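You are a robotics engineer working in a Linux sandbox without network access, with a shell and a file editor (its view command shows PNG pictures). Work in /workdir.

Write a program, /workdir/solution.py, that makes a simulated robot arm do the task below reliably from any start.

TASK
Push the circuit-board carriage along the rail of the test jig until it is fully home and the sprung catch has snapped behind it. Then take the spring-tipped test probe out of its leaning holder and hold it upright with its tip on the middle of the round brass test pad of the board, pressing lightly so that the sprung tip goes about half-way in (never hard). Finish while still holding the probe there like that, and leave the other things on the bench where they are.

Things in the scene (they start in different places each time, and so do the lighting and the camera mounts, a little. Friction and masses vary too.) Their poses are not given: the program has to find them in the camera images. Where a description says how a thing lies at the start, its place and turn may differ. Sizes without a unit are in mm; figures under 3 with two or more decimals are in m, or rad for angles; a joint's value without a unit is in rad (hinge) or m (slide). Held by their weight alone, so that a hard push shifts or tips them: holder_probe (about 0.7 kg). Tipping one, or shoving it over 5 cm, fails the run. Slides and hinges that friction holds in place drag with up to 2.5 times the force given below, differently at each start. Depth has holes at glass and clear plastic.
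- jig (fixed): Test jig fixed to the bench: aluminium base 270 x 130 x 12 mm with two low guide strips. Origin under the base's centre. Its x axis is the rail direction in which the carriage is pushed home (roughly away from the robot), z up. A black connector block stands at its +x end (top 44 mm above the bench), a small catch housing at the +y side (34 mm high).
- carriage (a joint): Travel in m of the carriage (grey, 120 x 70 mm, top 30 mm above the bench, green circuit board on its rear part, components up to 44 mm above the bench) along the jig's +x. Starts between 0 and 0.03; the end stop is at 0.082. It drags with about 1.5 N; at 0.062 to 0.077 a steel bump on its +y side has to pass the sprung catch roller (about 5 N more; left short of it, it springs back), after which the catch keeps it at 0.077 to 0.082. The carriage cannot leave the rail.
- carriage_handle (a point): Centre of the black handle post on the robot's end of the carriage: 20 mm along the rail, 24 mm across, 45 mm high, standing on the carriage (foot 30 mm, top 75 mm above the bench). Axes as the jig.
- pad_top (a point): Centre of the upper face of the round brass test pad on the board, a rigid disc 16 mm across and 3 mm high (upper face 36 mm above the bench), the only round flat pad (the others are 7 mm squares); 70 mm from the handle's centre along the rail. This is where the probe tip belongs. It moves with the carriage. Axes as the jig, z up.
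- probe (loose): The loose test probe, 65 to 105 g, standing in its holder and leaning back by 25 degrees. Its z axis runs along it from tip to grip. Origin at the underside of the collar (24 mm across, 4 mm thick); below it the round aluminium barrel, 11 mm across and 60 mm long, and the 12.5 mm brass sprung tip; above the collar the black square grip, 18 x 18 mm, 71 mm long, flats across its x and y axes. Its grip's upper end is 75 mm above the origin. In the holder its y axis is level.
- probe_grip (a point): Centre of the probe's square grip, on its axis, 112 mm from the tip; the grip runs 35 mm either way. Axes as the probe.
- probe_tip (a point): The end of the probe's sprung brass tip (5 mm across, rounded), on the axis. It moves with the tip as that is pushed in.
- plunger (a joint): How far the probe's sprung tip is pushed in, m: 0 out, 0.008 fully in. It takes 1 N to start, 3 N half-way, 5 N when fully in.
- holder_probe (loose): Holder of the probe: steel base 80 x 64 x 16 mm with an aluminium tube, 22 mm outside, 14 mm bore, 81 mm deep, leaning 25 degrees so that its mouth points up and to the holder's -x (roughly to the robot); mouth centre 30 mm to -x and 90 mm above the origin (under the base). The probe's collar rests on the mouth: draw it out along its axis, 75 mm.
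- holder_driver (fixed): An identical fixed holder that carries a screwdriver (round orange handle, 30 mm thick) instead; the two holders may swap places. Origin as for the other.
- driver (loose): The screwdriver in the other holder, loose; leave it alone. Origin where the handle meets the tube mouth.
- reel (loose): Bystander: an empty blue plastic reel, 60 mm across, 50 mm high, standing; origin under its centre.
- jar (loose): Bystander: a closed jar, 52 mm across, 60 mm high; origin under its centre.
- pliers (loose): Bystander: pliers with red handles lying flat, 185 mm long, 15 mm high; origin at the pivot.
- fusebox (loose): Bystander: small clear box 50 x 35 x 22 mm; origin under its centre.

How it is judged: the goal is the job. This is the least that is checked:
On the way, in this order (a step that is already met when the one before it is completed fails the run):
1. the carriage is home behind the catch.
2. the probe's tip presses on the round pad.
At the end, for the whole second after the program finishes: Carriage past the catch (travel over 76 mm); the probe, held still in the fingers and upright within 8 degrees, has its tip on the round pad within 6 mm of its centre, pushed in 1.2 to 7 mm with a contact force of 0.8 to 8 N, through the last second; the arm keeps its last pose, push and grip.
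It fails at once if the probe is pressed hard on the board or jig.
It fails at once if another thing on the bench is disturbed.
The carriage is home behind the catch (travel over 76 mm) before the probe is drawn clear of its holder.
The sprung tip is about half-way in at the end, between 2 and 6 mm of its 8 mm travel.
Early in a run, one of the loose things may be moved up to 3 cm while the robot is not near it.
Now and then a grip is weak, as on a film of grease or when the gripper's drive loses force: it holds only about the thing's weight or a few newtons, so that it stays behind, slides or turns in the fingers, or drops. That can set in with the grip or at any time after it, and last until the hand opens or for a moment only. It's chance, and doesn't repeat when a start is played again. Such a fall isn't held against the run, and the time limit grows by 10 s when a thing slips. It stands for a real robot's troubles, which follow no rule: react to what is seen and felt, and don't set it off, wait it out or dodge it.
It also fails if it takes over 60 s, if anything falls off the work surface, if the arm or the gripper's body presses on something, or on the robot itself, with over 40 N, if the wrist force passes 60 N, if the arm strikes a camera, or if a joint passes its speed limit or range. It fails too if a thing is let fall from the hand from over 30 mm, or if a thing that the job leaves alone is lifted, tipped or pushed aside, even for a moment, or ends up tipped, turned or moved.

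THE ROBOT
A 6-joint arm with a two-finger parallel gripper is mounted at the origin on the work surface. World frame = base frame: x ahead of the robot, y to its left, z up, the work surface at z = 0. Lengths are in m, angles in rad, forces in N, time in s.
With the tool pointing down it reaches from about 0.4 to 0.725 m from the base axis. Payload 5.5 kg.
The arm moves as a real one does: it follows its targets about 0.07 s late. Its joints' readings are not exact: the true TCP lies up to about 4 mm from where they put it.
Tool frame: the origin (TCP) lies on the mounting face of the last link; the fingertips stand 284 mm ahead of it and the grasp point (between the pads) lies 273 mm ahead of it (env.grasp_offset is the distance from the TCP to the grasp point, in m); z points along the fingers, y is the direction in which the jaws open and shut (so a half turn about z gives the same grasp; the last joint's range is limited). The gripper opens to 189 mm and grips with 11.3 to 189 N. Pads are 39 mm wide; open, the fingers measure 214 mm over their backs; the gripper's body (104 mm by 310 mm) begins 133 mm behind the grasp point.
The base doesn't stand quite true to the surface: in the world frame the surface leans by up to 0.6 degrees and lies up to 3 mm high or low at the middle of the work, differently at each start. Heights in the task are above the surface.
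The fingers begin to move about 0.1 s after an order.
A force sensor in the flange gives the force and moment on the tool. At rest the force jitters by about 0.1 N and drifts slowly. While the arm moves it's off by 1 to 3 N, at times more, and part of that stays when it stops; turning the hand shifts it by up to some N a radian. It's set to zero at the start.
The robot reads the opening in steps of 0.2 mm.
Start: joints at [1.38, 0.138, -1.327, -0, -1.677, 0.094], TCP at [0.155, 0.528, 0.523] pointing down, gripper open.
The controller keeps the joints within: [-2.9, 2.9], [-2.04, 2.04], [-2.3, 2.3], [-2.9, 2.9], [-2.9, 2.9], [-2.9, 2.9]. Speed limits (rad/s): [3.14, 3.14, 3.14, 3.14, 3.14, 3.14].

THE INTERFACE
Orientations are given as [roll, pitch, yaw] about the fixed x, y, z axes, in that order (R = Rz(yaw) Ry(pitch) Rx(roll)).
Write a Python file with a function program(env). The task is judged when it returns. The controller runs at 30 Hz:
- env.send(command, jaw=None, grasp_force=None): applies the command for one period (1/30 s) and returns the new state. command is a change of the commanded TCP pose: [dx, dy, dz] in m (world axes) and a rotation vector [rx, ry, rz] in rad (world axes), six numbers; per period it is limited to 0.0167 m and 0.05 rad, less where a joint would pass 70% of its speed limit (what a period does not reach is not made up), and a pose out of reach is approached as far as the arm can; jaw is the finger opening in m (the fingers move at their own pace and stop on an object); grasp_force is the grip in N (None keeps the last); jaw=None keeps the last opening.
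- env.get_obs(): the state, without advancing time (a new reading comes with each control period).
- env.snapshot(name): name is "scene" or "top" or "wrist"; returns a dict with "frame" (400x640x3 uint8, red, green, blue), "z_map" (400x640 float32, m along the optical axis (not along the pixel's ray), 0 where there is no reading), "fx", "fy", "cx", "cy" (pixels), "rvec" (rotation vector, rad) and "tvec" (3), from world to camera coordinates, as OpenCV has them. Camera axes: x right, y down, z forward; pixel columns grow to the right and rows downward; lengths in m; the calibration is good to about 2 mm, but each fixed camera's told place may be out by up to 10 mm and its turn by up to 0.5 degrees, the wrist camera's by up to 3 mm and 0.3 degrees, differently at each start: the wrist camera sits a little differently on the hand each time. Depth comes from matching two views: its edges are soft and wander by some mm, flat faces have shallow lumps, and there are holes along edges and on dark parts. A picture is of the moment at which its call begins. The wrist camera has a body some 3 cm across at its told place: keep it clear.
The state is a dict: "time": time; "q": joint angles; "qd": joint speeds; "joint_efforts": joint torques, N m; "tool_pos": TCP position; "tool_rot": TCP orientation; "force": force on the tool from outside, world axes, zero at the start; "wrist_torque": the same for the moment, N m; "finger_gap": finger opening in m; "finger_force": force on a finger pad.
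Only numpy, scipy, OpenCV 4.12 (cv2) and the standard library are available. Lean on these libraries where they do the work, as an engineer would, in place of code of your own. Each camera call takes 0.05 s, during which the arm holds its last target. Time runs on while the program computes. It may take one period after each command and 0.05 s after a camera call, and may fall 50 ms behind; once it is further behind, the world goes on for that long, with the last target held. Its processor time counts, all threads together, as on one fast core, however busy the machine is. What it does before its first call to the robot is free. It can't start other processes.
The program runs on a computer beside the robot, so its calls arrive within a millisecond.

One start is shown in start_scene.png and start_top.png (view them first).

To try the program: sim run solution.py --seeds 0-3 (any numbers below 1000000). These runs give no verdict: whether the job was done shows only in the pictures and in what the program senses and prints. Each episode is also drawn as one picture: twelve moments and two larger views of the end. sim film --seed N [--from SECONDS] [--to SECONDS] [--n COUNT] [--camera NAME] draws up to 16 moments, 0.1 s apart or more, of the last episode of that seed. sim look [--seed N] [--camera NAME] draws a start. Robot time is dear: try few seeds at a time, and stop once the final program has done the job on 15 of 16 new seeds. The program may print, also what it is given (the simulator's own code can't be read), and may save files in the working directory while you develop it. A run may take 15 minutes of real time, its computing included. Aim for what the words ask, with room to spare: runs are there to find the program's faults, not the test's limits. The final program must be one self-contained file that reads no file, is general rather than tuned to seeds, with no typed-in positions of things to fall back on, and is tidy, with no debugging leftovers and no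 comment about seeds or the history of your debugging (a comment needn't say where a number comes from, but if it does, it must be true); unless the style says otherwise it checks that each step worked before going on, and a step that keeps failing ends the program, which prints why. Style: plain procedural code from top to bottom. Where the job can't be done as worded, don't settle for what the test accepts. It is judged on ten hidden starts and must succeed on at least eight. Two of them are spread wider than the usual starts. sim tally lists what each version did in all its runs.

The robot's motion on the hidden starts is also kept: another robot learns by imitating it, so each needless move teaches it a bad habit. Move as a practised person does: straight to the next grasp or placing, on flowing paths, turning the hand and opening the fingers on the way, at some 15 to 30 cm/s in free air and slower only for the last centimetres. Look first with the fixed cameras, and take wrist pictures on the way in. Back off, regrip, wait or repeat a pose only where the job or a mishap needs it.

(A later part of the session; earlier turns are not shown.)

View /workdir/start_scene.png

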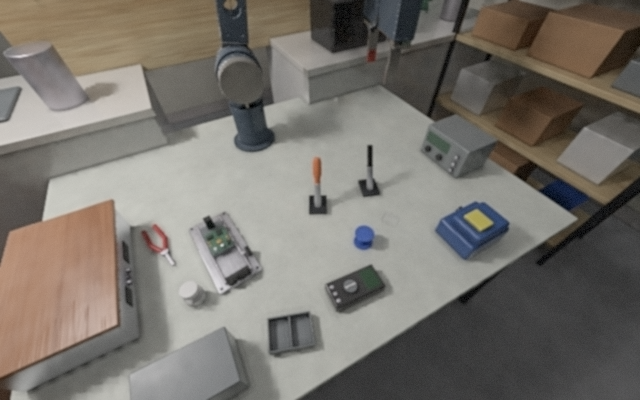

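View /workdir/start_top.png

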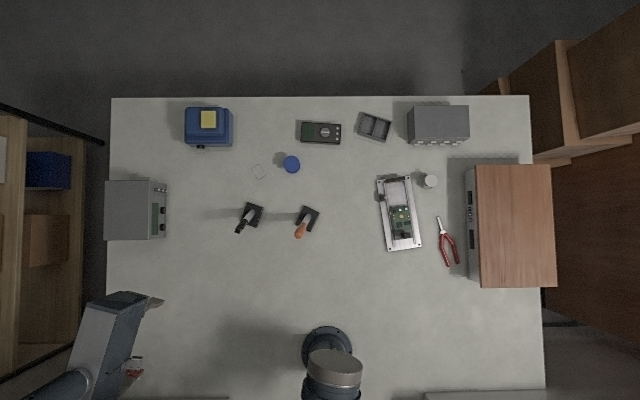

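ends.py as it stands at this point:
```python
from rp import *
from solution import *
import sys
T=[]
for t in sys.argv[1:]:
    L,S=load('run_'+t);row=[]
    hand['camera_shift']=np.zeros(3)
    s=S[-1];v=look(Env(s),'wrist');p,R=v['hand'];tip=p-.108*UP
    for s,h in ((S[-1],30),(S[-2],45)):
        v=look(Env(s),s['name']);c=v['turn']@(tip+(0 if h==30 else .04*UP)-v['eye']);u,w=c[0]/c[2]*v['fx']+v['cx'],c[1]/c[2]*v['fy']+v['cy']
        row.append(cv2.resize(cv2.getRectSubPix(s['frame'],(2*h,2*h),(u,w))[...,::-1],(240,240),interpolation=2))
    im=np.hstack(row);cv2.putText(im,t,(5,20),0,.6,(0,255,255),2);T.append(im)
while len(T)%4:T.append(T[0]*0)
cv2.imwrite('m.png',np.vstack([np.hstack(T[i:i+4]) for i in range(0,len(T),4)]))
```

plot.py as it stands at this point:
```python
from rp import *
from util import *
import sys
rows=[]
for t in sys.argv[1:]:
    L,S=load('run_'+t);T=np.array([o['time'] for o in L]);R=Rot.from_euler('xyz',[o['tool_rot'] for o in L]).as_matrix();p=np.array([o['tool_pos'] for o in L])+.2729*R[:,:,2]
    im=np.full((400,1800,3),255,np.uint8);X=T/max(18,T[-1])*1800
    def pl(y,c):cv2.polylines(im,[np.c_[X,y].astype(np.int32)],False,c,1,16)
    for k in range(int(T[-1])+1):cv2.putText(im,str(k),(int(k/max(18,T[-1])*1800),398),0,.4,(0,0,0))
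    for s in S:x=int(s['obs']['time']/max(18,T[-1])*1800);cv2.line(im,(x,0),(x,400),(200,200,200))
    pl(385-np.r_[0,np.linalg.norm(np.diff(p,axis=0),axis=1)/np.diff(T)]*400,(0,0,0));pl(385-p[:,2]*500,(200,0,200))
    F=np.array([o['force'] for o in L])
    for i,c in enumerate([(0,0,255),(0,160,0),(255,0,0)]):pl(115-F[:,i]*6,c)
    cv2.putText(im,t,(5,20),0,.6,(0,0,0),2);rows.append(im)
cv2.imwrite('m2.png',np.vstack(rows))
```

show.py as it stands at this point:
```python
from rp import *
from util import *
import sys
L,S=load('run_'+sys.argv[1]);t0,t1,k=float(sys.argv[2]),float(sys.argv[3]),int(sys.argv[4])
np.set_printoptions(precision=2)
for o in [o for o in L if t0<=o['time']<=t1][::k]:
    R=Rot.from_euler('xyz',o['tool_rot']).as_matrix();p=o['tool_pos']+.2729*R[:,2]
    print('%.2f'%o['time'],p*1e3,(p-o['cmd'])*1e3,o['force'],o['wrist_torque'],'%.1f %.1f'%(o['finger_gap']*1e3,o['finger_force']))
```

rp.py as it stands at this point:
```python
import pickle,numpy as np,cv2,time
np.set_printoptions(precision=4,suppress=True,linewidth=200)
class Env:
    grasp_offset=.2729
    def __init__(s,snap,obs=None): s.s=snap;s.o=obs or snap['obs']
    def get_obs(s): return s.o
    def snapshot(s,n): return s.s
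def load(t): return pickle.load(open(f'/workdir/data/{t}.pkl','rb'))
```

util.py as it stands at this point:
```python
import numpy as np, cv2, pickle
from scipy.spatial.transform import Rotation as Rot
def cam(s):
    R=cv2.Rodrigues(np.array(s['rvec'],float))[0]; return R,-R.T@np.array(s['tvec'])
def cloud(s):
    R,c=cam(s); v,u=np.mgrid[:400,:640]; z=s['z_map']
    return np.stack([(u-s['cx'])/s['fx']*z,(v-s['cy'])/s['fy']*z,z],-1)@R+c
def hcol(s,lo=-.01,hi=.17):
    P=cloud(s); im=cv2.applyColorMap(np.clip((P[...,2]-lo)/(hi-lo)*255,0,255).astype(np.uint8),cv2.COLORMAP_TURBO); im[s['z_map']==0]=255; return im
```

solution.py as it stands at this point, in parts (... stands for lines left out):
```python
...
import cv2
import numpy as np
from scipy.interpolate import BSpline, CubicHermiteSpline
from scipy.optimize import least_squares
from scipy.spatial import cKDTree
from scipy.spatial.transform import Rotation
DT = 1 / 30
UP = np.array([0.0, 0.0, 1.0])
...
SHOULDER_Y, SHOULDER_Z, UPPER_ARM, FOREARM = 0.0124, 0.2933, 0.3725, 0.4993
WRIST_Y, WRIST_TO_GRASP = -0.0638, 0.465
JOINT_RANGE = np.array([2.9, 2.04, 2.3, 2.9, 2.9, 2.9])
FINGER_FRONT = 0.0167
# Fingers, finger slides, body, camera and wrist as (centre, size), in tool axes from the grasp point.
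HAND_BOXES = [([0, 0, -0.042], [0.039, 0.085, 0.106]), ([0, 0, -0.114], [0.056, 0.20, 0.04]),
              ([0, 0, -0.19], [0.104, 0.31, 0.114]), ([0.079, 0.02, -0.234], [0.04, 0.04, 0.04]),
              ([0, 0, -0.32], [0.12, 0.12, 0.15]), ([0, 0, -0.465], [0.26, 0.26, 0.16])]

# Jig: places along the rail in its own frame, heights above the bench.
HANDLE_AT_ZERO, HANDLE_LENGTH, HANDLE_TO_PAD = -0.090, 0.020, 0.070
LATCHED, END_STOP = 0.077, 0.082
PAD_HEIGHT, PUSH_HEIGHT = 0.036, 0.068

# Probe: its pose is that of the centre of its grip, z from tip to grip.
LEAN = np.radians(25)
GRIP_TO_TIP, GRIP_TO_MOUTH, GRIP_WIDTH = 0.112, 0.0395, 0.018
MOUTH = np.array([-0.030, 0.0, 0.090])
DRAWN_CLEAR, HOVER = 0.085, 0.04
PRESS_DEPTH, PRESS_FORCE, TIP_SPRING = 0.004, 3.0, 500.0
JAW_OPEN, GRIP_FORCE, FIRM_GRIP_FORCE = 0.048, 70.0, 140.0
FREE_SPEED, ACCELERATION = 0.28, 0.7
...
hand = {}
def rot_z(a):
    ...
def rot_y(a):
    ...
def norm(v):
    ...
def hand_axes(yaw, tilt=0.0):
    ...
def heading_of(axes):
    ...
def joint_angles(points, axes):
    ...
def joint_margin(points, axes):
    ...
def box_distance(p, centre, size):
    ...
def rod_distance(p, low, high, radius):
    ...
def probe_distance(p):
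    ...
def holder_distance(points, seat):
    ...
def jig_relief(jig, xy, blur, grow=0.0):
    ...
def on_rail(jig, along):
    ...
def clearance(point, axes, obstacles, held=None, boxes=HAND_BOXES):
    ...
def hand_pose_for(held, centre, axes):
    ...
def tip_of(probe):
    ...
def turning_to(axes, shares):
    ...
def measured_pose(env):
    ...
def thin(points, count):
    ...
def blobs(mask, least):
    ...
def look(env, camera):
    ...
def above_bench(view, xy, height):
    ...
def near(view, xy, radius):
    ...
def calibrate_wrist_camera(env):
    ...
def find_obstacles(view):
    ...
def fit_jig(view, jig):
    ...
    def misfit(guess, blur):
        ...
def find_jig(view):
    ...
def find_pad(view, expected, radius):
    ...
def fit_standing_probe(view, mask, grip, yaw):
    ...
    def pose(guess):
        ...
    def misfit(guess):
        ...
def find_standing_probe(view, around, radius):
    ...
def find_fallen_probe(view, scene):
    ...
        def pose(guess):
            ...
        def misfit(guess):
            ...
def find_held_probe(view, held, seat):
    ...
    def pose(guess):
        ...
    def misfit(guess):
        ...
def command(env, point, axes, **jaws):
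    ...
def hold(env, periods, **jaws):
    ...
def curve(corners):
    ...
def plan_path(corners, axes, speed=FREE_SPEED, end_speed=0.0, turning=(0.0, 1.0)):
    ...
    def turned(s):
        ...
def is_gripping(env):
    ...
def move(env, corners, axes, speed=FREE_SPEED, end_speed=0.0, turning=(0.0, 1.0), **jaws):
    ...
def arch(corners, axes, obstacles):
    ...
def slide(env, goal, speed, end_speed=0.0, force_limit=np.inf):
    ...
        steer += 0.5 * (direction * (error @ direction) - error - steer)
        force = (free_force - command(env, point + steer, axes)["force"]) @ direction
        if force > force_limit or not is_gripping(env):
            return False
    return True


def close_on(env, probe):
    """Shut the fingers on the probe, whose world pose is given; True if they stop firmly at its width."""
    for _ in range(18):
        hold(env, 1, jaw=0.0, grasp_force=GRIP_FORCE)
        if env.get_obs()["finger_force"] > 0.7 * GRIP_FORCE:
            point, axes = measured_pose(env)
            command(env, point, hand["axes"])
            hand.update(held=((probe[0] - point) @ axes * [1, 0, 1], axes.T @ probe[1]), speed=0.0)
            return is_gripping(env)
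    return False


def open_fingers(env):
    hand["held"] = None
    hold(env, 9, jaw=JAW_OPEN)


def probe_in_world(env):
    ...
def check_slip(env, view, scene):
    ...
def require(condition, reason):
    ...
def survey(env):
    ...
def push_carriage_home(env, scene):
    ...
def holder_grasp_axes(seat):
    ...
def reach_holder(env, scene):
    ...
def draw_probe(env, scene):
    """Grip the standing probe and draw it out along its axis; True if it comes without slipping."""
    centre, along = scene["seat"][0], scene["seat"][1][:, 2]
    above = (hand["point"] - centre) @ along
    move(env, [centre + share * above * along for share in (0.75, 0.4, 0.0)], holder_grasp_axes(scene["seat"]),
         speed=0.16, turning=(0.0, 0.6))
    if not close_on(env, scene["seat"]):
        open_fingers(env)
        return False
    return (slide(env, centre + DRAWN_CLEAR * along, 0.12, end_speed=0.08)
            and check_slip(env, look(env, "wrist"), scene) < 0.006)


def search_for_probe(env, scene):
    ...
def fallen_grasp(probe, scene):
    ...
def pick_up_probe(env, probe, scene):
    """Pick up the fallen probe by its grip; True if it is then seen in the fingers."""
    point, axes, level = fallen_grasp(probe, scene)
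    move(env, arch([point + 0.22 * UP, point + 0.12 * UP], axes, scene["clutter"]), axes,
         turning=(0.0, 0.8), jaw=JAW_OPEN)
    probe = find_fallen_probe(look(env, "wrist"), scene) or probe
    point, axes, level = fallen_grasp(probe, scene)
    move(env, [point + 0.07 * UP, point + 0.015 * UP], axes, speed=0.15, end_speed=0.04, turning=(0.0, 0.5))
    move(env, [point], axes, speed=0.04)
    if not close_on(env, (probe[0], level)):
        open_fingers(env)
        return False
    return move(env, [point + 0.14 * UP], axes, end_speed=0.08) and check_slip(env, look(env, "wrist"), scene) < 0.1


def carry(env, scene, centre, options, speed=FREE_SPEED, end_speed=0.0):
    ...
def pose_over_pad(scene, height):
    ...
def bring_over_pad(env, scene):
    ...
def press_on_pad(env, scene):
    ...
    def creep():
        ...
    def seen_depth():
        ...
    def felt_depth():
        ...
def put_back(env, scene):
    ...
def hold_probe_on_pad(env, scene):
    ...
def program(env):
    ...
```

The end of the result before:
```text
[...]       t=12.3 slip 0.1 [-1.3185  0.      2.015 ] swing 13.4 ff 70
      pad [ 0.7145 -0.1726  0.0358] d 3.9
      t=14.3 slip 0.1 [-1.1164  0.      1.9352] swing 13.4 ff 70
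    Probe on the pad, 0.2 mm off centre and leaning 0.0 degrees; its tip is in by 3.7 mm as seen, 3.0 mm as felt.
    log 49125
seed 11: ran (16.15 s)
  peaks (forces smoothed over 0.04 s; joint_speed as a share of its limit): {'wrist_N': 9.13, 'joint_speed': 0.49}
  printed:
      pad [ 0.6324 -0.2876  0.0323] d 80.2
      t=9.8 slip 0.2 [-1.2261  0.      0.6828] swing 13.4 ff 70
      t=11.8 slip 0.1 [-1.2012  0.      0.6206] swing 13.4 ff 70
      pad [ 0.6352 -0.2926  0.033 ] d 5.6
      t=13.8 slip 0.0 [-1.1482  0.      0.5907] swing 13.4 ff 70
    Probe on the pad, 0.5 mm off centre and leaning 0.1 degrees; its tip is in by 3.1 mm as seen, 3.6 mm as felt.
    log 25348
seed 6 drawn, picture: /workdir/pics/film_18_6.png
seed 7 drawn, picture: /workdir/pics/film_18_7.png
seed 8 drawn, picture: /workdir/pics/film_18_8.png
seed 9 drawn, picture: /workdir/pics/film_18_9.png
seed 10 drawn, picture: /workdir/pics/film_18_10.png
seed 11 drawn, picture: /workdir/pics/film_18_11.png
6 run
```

```bash
cd /workdir; python3 ends.py 02972 20883 29499 83130 49125 25348; python3 plot.py 02972 83130 20883 25348; python3 show.py 83130 8.8 9.9 1
```

View /workdir/m.png

View /workdir/m2.png

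```text
8.80 [475.73 241.58 134.19] [1.35 1.6  7.6 ] [-5.84 -2.45 -1.71] [0.25 0.67 0.13] 48.0 0.0
8.83 [476.22 241.09 131.41] [1.39 1.26 5.83] [-5.39 -3.52 -2.34] [0.23 0.68 0.13] 48.0 0.0
8.87 [476.49 240.68 129.38] [1.51 0.9  4.14] [-4.56 -3.62 -3.12] [0.2  0.66 0.12] 48.0 0.0
8.90 [476.52 240.35 128.08] [1.54 0.57 2.84] [-4.42 -3.1  -2.11] [0.22 0.69 0.13] 48.0 0.0
8.93 [476.43 240.18 127.48] [1.45 0.4  2.24] [-5.8  -3.38 -1.52] [0.23 0.71 0.14] 48.0 0.0
8.97 [476.29 240.05 127.19] [1.31 0.27 1.94] [-6.07 -3.15 -1.09] [0.22 0.71 0.13] 48.0 0.0
9.00 [476.16 239.96 127.02] [1.17 0.18 1.78] [-5.72 -2.82 -0.53] [0.22 0.7  0.1 ] 44.5 0.0
9.03 [476.05 239.93 126.9 ] [1.06 0.15 1.66] [-6.01 -2.82 -0.92] [0.23 0.7  0.11] 37.8 0.0
9.07 [475.93 239.88 126.78] [0.95 0.1  1.53] [-6.27 -3.04 -0.31] [0.24 0.71 0.12] 29.4 0.0
9.10 [475.82 239.87 126.64] [0.83 0.09 1.4 ] [-6.25 -2.86 -0.26] [0.23 0.7  0.11] 20.2 0.0
9.13 [475.77 239.78 126.59] [0.79 0.01 1.35] [-7.05 -3.02  4.03] [0.23 0.69 0.15] 17.6 69.9
9.17 [475.77 239.79 126.59] [ 0.  0. -0.] [-7.46 -1.98  5.53] [0.37 0.71 0.16] 17.6 69.9
9.20 [475.78 239.7  126.47] [ 0.16 -0.14 -0.46] [-10.49  -0.07  19.75] [0.76 0.71 0.26] 17.6 69.9
9.23 [475.83 239.62 126.48] [ 0.67 -0.41 -1.5 ] [-9.68 -0.64 20.04] [0.7  0.57 0.24] 17.6 69.9
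9.27 [475.82 239.65 126.48] [ 1.47 -0.69 -3.22] [-9.75 -0.17 19.78] [0.75 0.54 0.25] 17.6 69.9
9.30 [475.58 239.43 126.49] [ 2.35 -1.3  -5.63] [-2.54  1.71 11.55] [ 1.23 -0.94  0.45] 17.6 69.9
9.33 [474.19 238.49 126.56] [ 2.29 -2.84 -8.72] [-2.82 -0.89 -2.3 ] [0.67 0.06 0.27] 17.8 29.4
9.37 [472.22 237.77 127.6 ] [  1.32  -4.67 -11.45] [-4.76 -3.3  -5.89] [0.44 0.59 0.19] 18.0 9.2
9.40 [470.29 237.71 130.07] [  0.07  -6.03 -12.89] [-7.52 -4.42 -5.58] [0.15 1.01 0.08] 17.6 70.0
9.43 [469.01 238.52 133.82] [ -0.38  -6.38 -13.01] [-8.19 -4.92 -3.8 ] [0.12 0.94 0.09] 17.6 70.0
9.47 [468.39 239.87 138.31] [  0.43  -5.76 -12.17] [-5.3 -4.5 -3.1] [0.29 0.76 0.13] 17.6 70.0
9.50 [467.53 241.16 142.86] [  1.73  -4.73 -11.01] [-6.51 -3.47 -2.65] [0.38 1.05 0.11] 17.6 70.0
9.53 [466.3  242.33 147.33] [ 2.92 -3.64 -9.84] [-4.86 -2.83 -1.09] [0.32 0.75 0.14] 17.6 70.0
9.57 [464.51 243.15 151.57] [ 3.52 -2.86 -8.92] [-6.14 -3.23 -1.12] [0.19 0.96 0.07] 17.6 70.0
9.60 [462.38 243.73 155.64] [ 3.48 -2.49 -8.28] [-7.27 -2.72 -1.55] [0.27 0.79 0.12] 17.6 70.0
9.63 [460.27 244.26 159.66] [ 3.14 -2.37 -7.81] [-7.36 -2.89 -1.39] [0.23 0.81 0.12] 17.6 70.0
9.67 [458.36 244.87 163.68] [ 2.82 -2.28 -7.4 ] [-6.53 -3.81 -1.66] [0.23 0.83 0.12] 17.6 70.0
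9.70 [456.63 245.55 167.63] [ 2.69 -2.14 -7.05] [-6.14 -3.52 -1.49] [0.24 0.79 0.13] 17.6 70.0
9.73 [455.04 246.31 171.58] [ 2.76 -1.88 -6.69] [-5.91 -3.36 -0.12] [0.26 0.75 0.12] 17.6 70.0
9.77 [453.43 247.02 175.43] [ 2.9  -1.61 -6.4 ] [-6.23 -2.93 -1.13] [0.2  0.86 0.11] 17.6 70.0
9.80 [451.73 247.65 179.19] [ 2.96 -1.4  -6.18] [-5.63 -4.35 -1.05] [0.17 0.85 0.09] 17.6 70.0
9.83 [449.99 248.25 182.9 ] [ 2.95 -1.26 -6.03] [-5.96 -3.79 -1.1 ] [0.26 0.75 0.13] 17.6 70.0
9.87 [448.28 248.87 186.62] [ 2.91 -1.13 -5.89] [-5.53 -4.31  0.01] [0.26 0.75 0.13] 17.6 70.0
9.90 [446.55 249.44 190.27] [ 2.84 -1.05 -5.83] [-5.28 -3.47 -0.67] [0.28 0.76 0.12] 17.6 70.0
```

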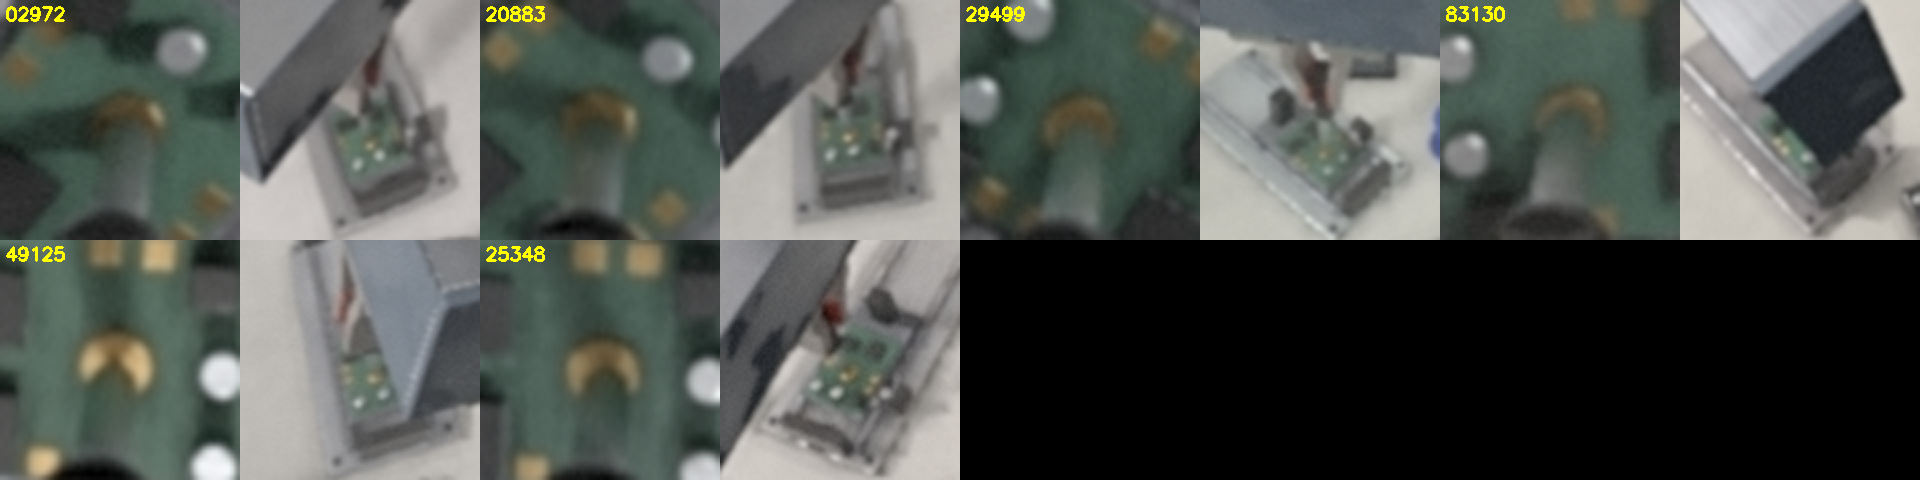

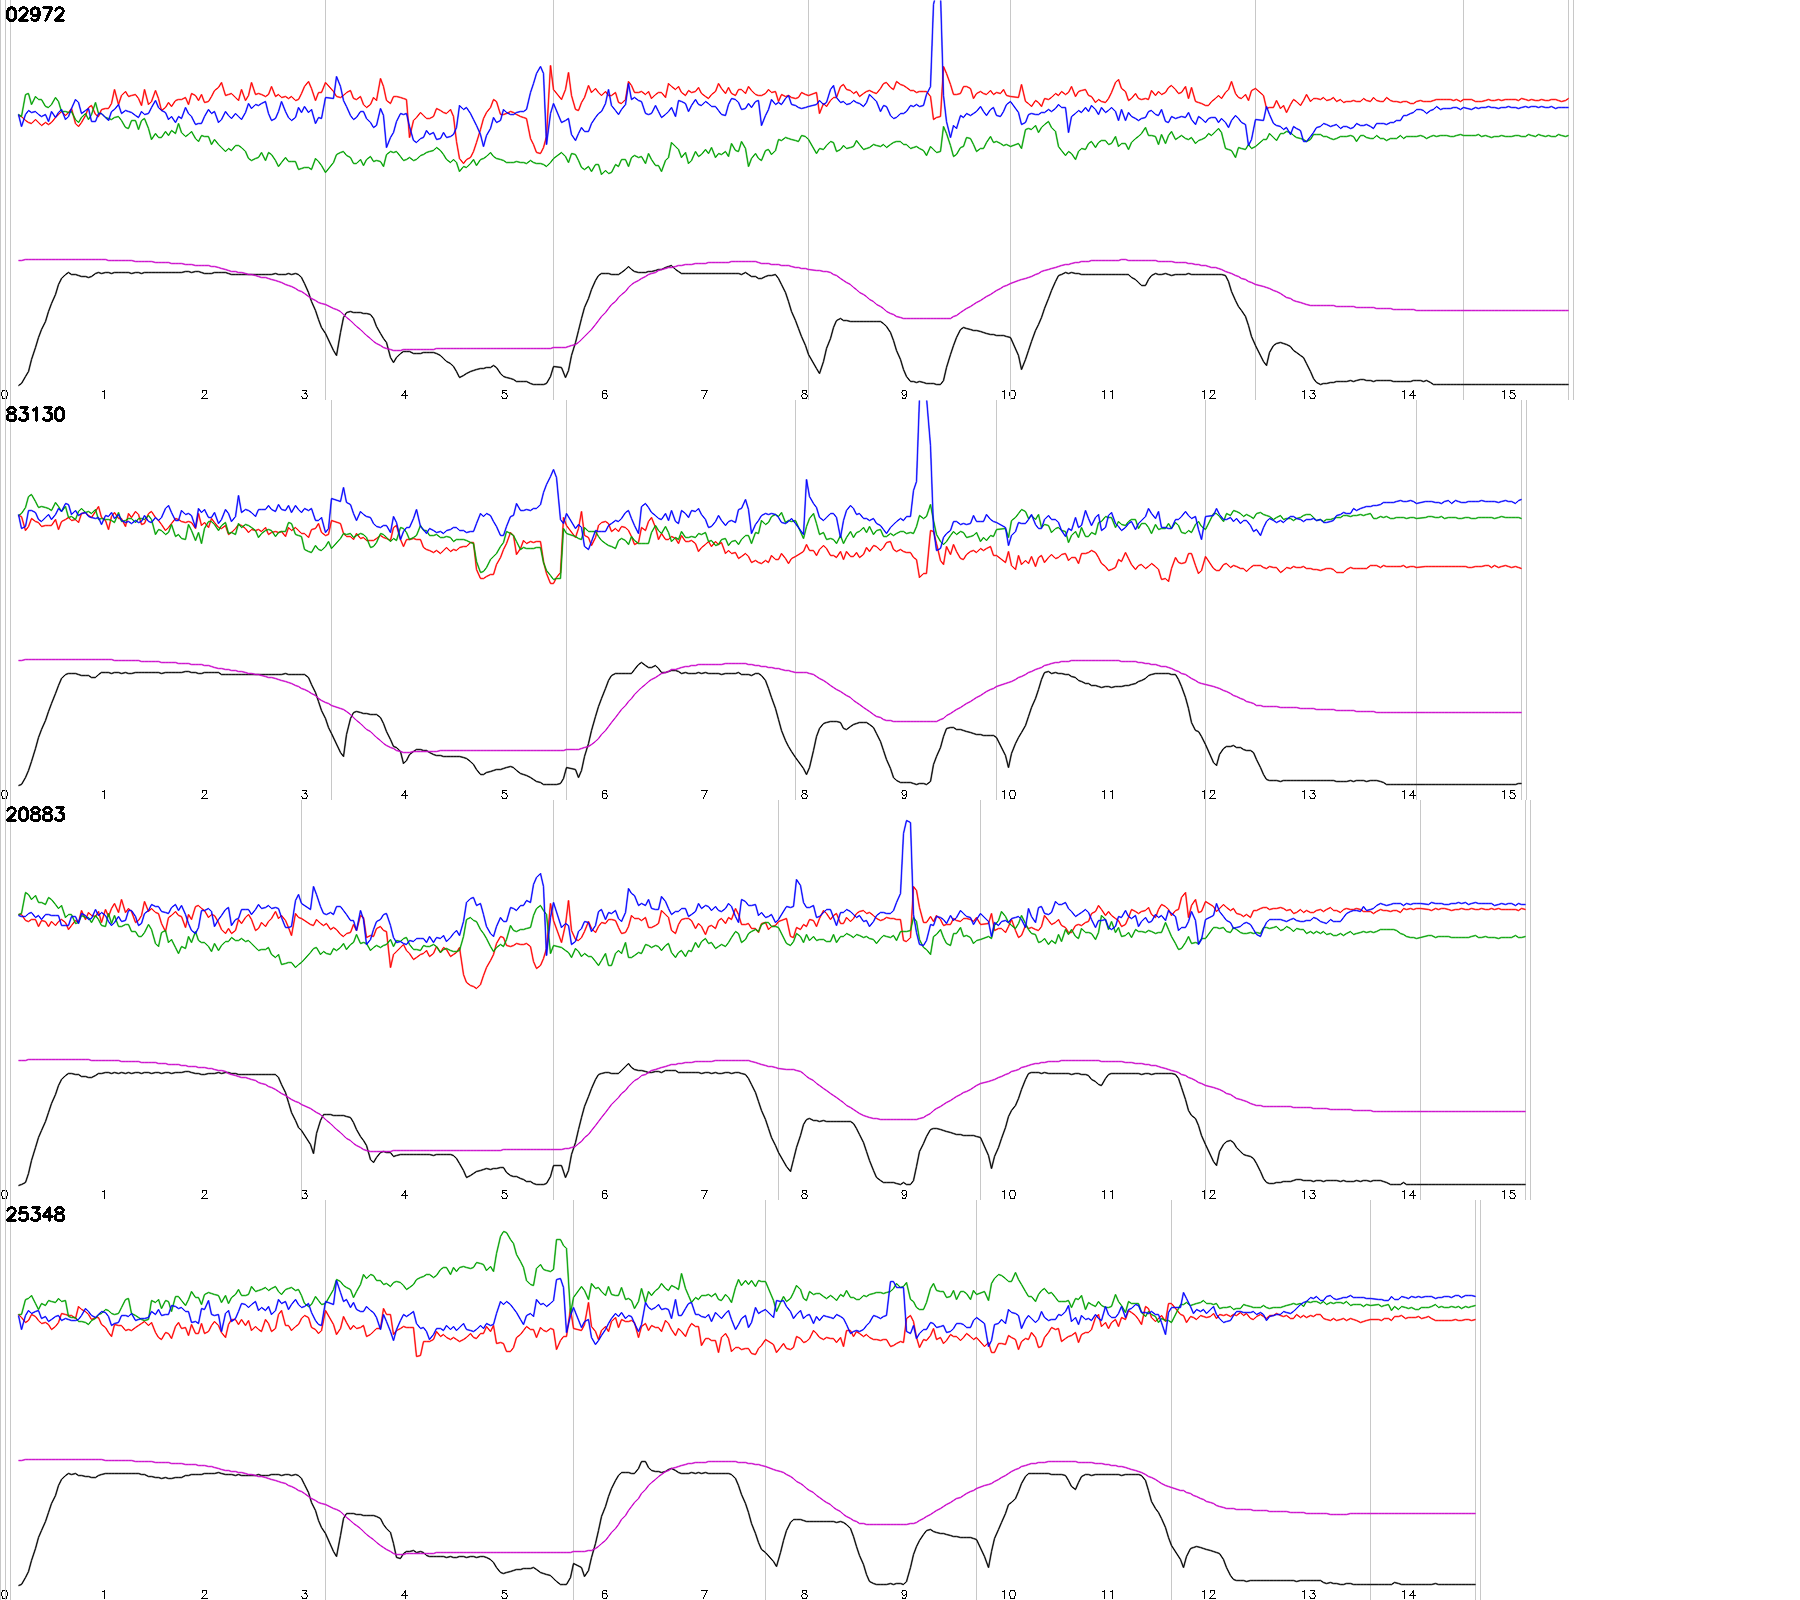

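```bash
cd /workdir; cat > ed.py <<'E'
s=open('solution.py').read()
def rep(a,b):
    global s
    assert s.count(a)==1,a
    s=s.replace(a,b)
def between(a,b,new):
    global s
    i=s.index(a);j=s.index(b,i) if b else len(s)
    s=s[:i]+new+s[j:]
def save(): open('solution.py','w').write(s)
E
python3 - <<'E'
from ed import *
between("def close_on(","def open_fingers",'''def close_on(env, probe, lift):
    """Shut the fingers on the probe, whose world pose is given; True if they stop firmly at its width.

    Meanwhile the target eases in the direction of the coming lift, which takes up the joints' stiction."""
    for _ in range(14):
        state = command(env, hand["point"] + 0.012 * DT * lift, hand["axes"], jaw=0.0, grasp_force=GRIP_FORCE)
        if state["finger_force"] > 0.7 * GRIP_FORCE:
            point, axes = measured_pose(env)
            hand["held"] = (probe[0] - point) @ axes * [1, 0, 1], axes.T @ probe[1]
            return is_gripping(env)
    return False


''')
rep('close_on(env, scene["seat"])','close_on(env, scene["seat"], along)')
rep('close_on(env, (probe[0], level))','close_on(env, (probe[0], level), UP)')
rep("    return (slide(env, centre + DRAWN_CLEAR * along, 0.12, end_speed=0.08)\n","""    return (slide(env, centre + 0.01 * along, 0.025, end_speed=0.025)
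            and slide(env, centre + DRAWN_CLEAR * along, 0.13, end_speed=0.1)
""")
rep("LATCHED, END_STOP = 0.077","LATCHED, END_STOP = 0.0765")
save()
E
cat > fault.py <<'E'

_send=_Rec.send; _st={'n':-1}
def _s2(s,c,**k):
    if _st['n']<0 and hand['held'] is not None: _st['n']=0
    if _st['n']>=0:
        _st['n']+=1;n=_st['n']
        if MODE[0]=='open':
            if n==MODE[1]:k['jaw']=MODE[3]
            if n==MODE[1]+MODE[2]:k['jaw']=0.
    return _send(s,c,**k)
_Rec.send=_s2
_pp=press_on_pad
def press_on_pad(env,scene):
    r=_pp(env,scene)
    if MODE[0]=='back' and not _st.get('done'): _st['done']=1; return False
    return r
_p2=program
def program(env):
    _st.clear();_st['n']=-1;_p2(env)
E
cat > f.sh <<'E'
(cat solution.py wrap.py fault.py; echo "MODE=$2") > inj.py; sim run inj.py --seeds $1
E
cat > cross.py <<'E'
from rp import *
from util import *
import sys
for t in sys.argv[1:]:
    L,S=load('run_'+t);i=[k for k,o in enumerate(L) if o['finger_force']>50 and o['finger_gap']>.015][0];L=L[i:i+28]
    R=Rot.from_euler('xyz',[o['tool_rot'] for o in L]).as_matrix();p=np.array([o['tool_pos'] for o in L])+.2729*R[:,:,2]
    y=R[0][:,1];x=np.cross([0,0,1],y);a=np.array([0,0,.906])-.423*x;d=p-p[0];c=np.linalg.norm(d-np.outer(d@a,a),axis=1)
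    print(t,'cross',(c[d@a<.07].max()*1e3).round(1),'F',np.abs([o['force']-L[-1]['force'] for o in L]).max(0).round(1))
E
sh f.sh 9 "('back',)"; sh f.sh 6 "('open',2,26,.02)"; sh f.sh 7 "('open',9,4,.02)"
```

```text
seed 9: ran (32.07 s)
  peaks (forces smoothed over 0.04 s; joint_speed as a share of its limit): {'wrist_N': 14.3, 'joint_speed': 0.44}
  printed:
      pad [ 0.6586 -0.1217  0.0361] d 80.9
      t=10.1 slip 1.4 [-2.1478  0.      2.3011] swing 12.8 ff 70
      t=12.2 slip 0.3 [-2.1529  0.      2.5217] swing 12.7 ff 70
      pad [ 0.6611 -0.1201  0.0356] d 3.0
      t=14.3 slip 0.4 [-2.1779  0.      2.6012] swing 13.0 ff 70
    Probe on the pad, 0.7 mm off centre and leaning 0.3 degrees; its tip is in by 5.2 mm as seen, 3.9 mm as felt.
    The probe has slipped; taking it anew.
      t=17.6 slip 0.4 [-2.0405  0.      2.4613] swing 13.1 ff 70
      t=18.9 slip 0.5 [-2.0701  0.      2.52  ] swing 12.9 ff 70
      t=19.5 slip 0.3 [-2.2184  0.      2.5002] swing 12.8 ff 70
      t=20.7 slip 0.4 [-2.0381  0.      2.4207] swing 12.9 ff 70
      t=21.4 slip 0.3 [-2.2018  0.      2.4352] swing 13.1 ff 70
      t=23.7 slip 0.4 [-2.0711  0.      2.4506] swing 12.9 ff 70
      t=25.5 slip 1.7 [-0.7776  0.      0.7776] swing 13.1 ff 70
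      t=27.5 slip 0.4 [-0.725   0.      0.9017] swing 13.2 ff 70
      pad [ 0.6608 -0.1202  0.0356] d 0.3
      t=29.7 slip 0.5 [-0.75    0.      0.9286] swing 13.0 ff 70
    Probe on the pad, 0.5 mm off centre and leaning 0.2 degrees; its tip is in by 4.9 mm as seen, 4.4 mm as felt.
    log 83130
seed 9 drawn, picture: /workdir/pics/film_19_9.png
1 run
seed 6: ran (20.2 s)
  peaks (forces smoothed over 0.04 s; joint_speed as a share of its limit): {'wrist_N': 10.96, 'joint_speed': 0.3}
  printed:
      pad [ 0.6193 -0.183   0.0401] d 81.5
      t=10.2 slip 6.9 [0.6114 0.     3.0009] swing 15.4 ff 0
    The probe has slipped; taking it anew.
      t=10.4 slip inf [0.6114 0.     3.0009] swing 15.4 ff 0
      t=13.2 slip 0.4 [-1.9183  0.      1.9541] swing 13.5 ff 69
      t=15.7 slip 0.2 [-1.7475  0.      2.1138] swing 13.5 ff 69
      pad [ 0.6209 -0.184   0.0399] d 1.8
      t=17.8 slip 0.3 [-1.9268  0.      1.848 ] swing 13.5 ff 69
    Probe on the pad, 0.2 mm off centre and leaning 0.1 degrees; its tip is in by 4.6 mm as seen, 4.3 mm as felt.
    log 02972
seed 6 drawn, picture: /workdir/pics/film_20_6.png
1 run
seed 7: ran (21.35 s)
  peaks (forces smoothed over 0.04 s; joint_speed as a share of its limit): {'wrist_N': 13.8, 'joint_speed': 0.26}
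  printed:
      pad [ 0.6175 -0.1699  0.0372] d 80.8
      t=10.0 slip 18.2 [-2.5447  0.     20.9006] swing 15.4 ff 70
    The probe has slipped; taking it anew.
      t=10.2 slip 0.4 [-2.4979  0.     20.8528] swing 15.2 ff 70
      t=11.4 slip 0.4 [-2.5789  0.     20.8692] swing 15.4 ff 70
      t=12.0 slip 0.4 [-2.5176  0.     20.9774] swing 15.2 ff 70
      t=12.9 slip 0.1 [-2.5035  0.     20.8928] swing 15.1 ff 70
      t=13.5 slip 0.0 [-2.6373  0.     20.9428] swing 15.2 ff 70
      t=14.7 slip 0.6 [-2.2697  0.     20.8565] swing 15.3 ff 70
      t=15.4 slip 0.4 [-2.5268  0.     20.8637] swing 15.2 ff 70
      t=16.6 slip 0.1 [-2.4898  0.     20.8114] swing 15.1 ff 70
      t=17.2 slip 0.3 [-2.3904  0.     20.8388] swing 15.2 ff 70
      t=18.4 slip 0.2 [-2.4208  0.     20.6988] swing 15.2 ff 70
    Stopped: the probe does not go back into its holder.
    log 20883
seed 7 drawn, picture: /workdir/pics/film_21_7.png
1 run
```

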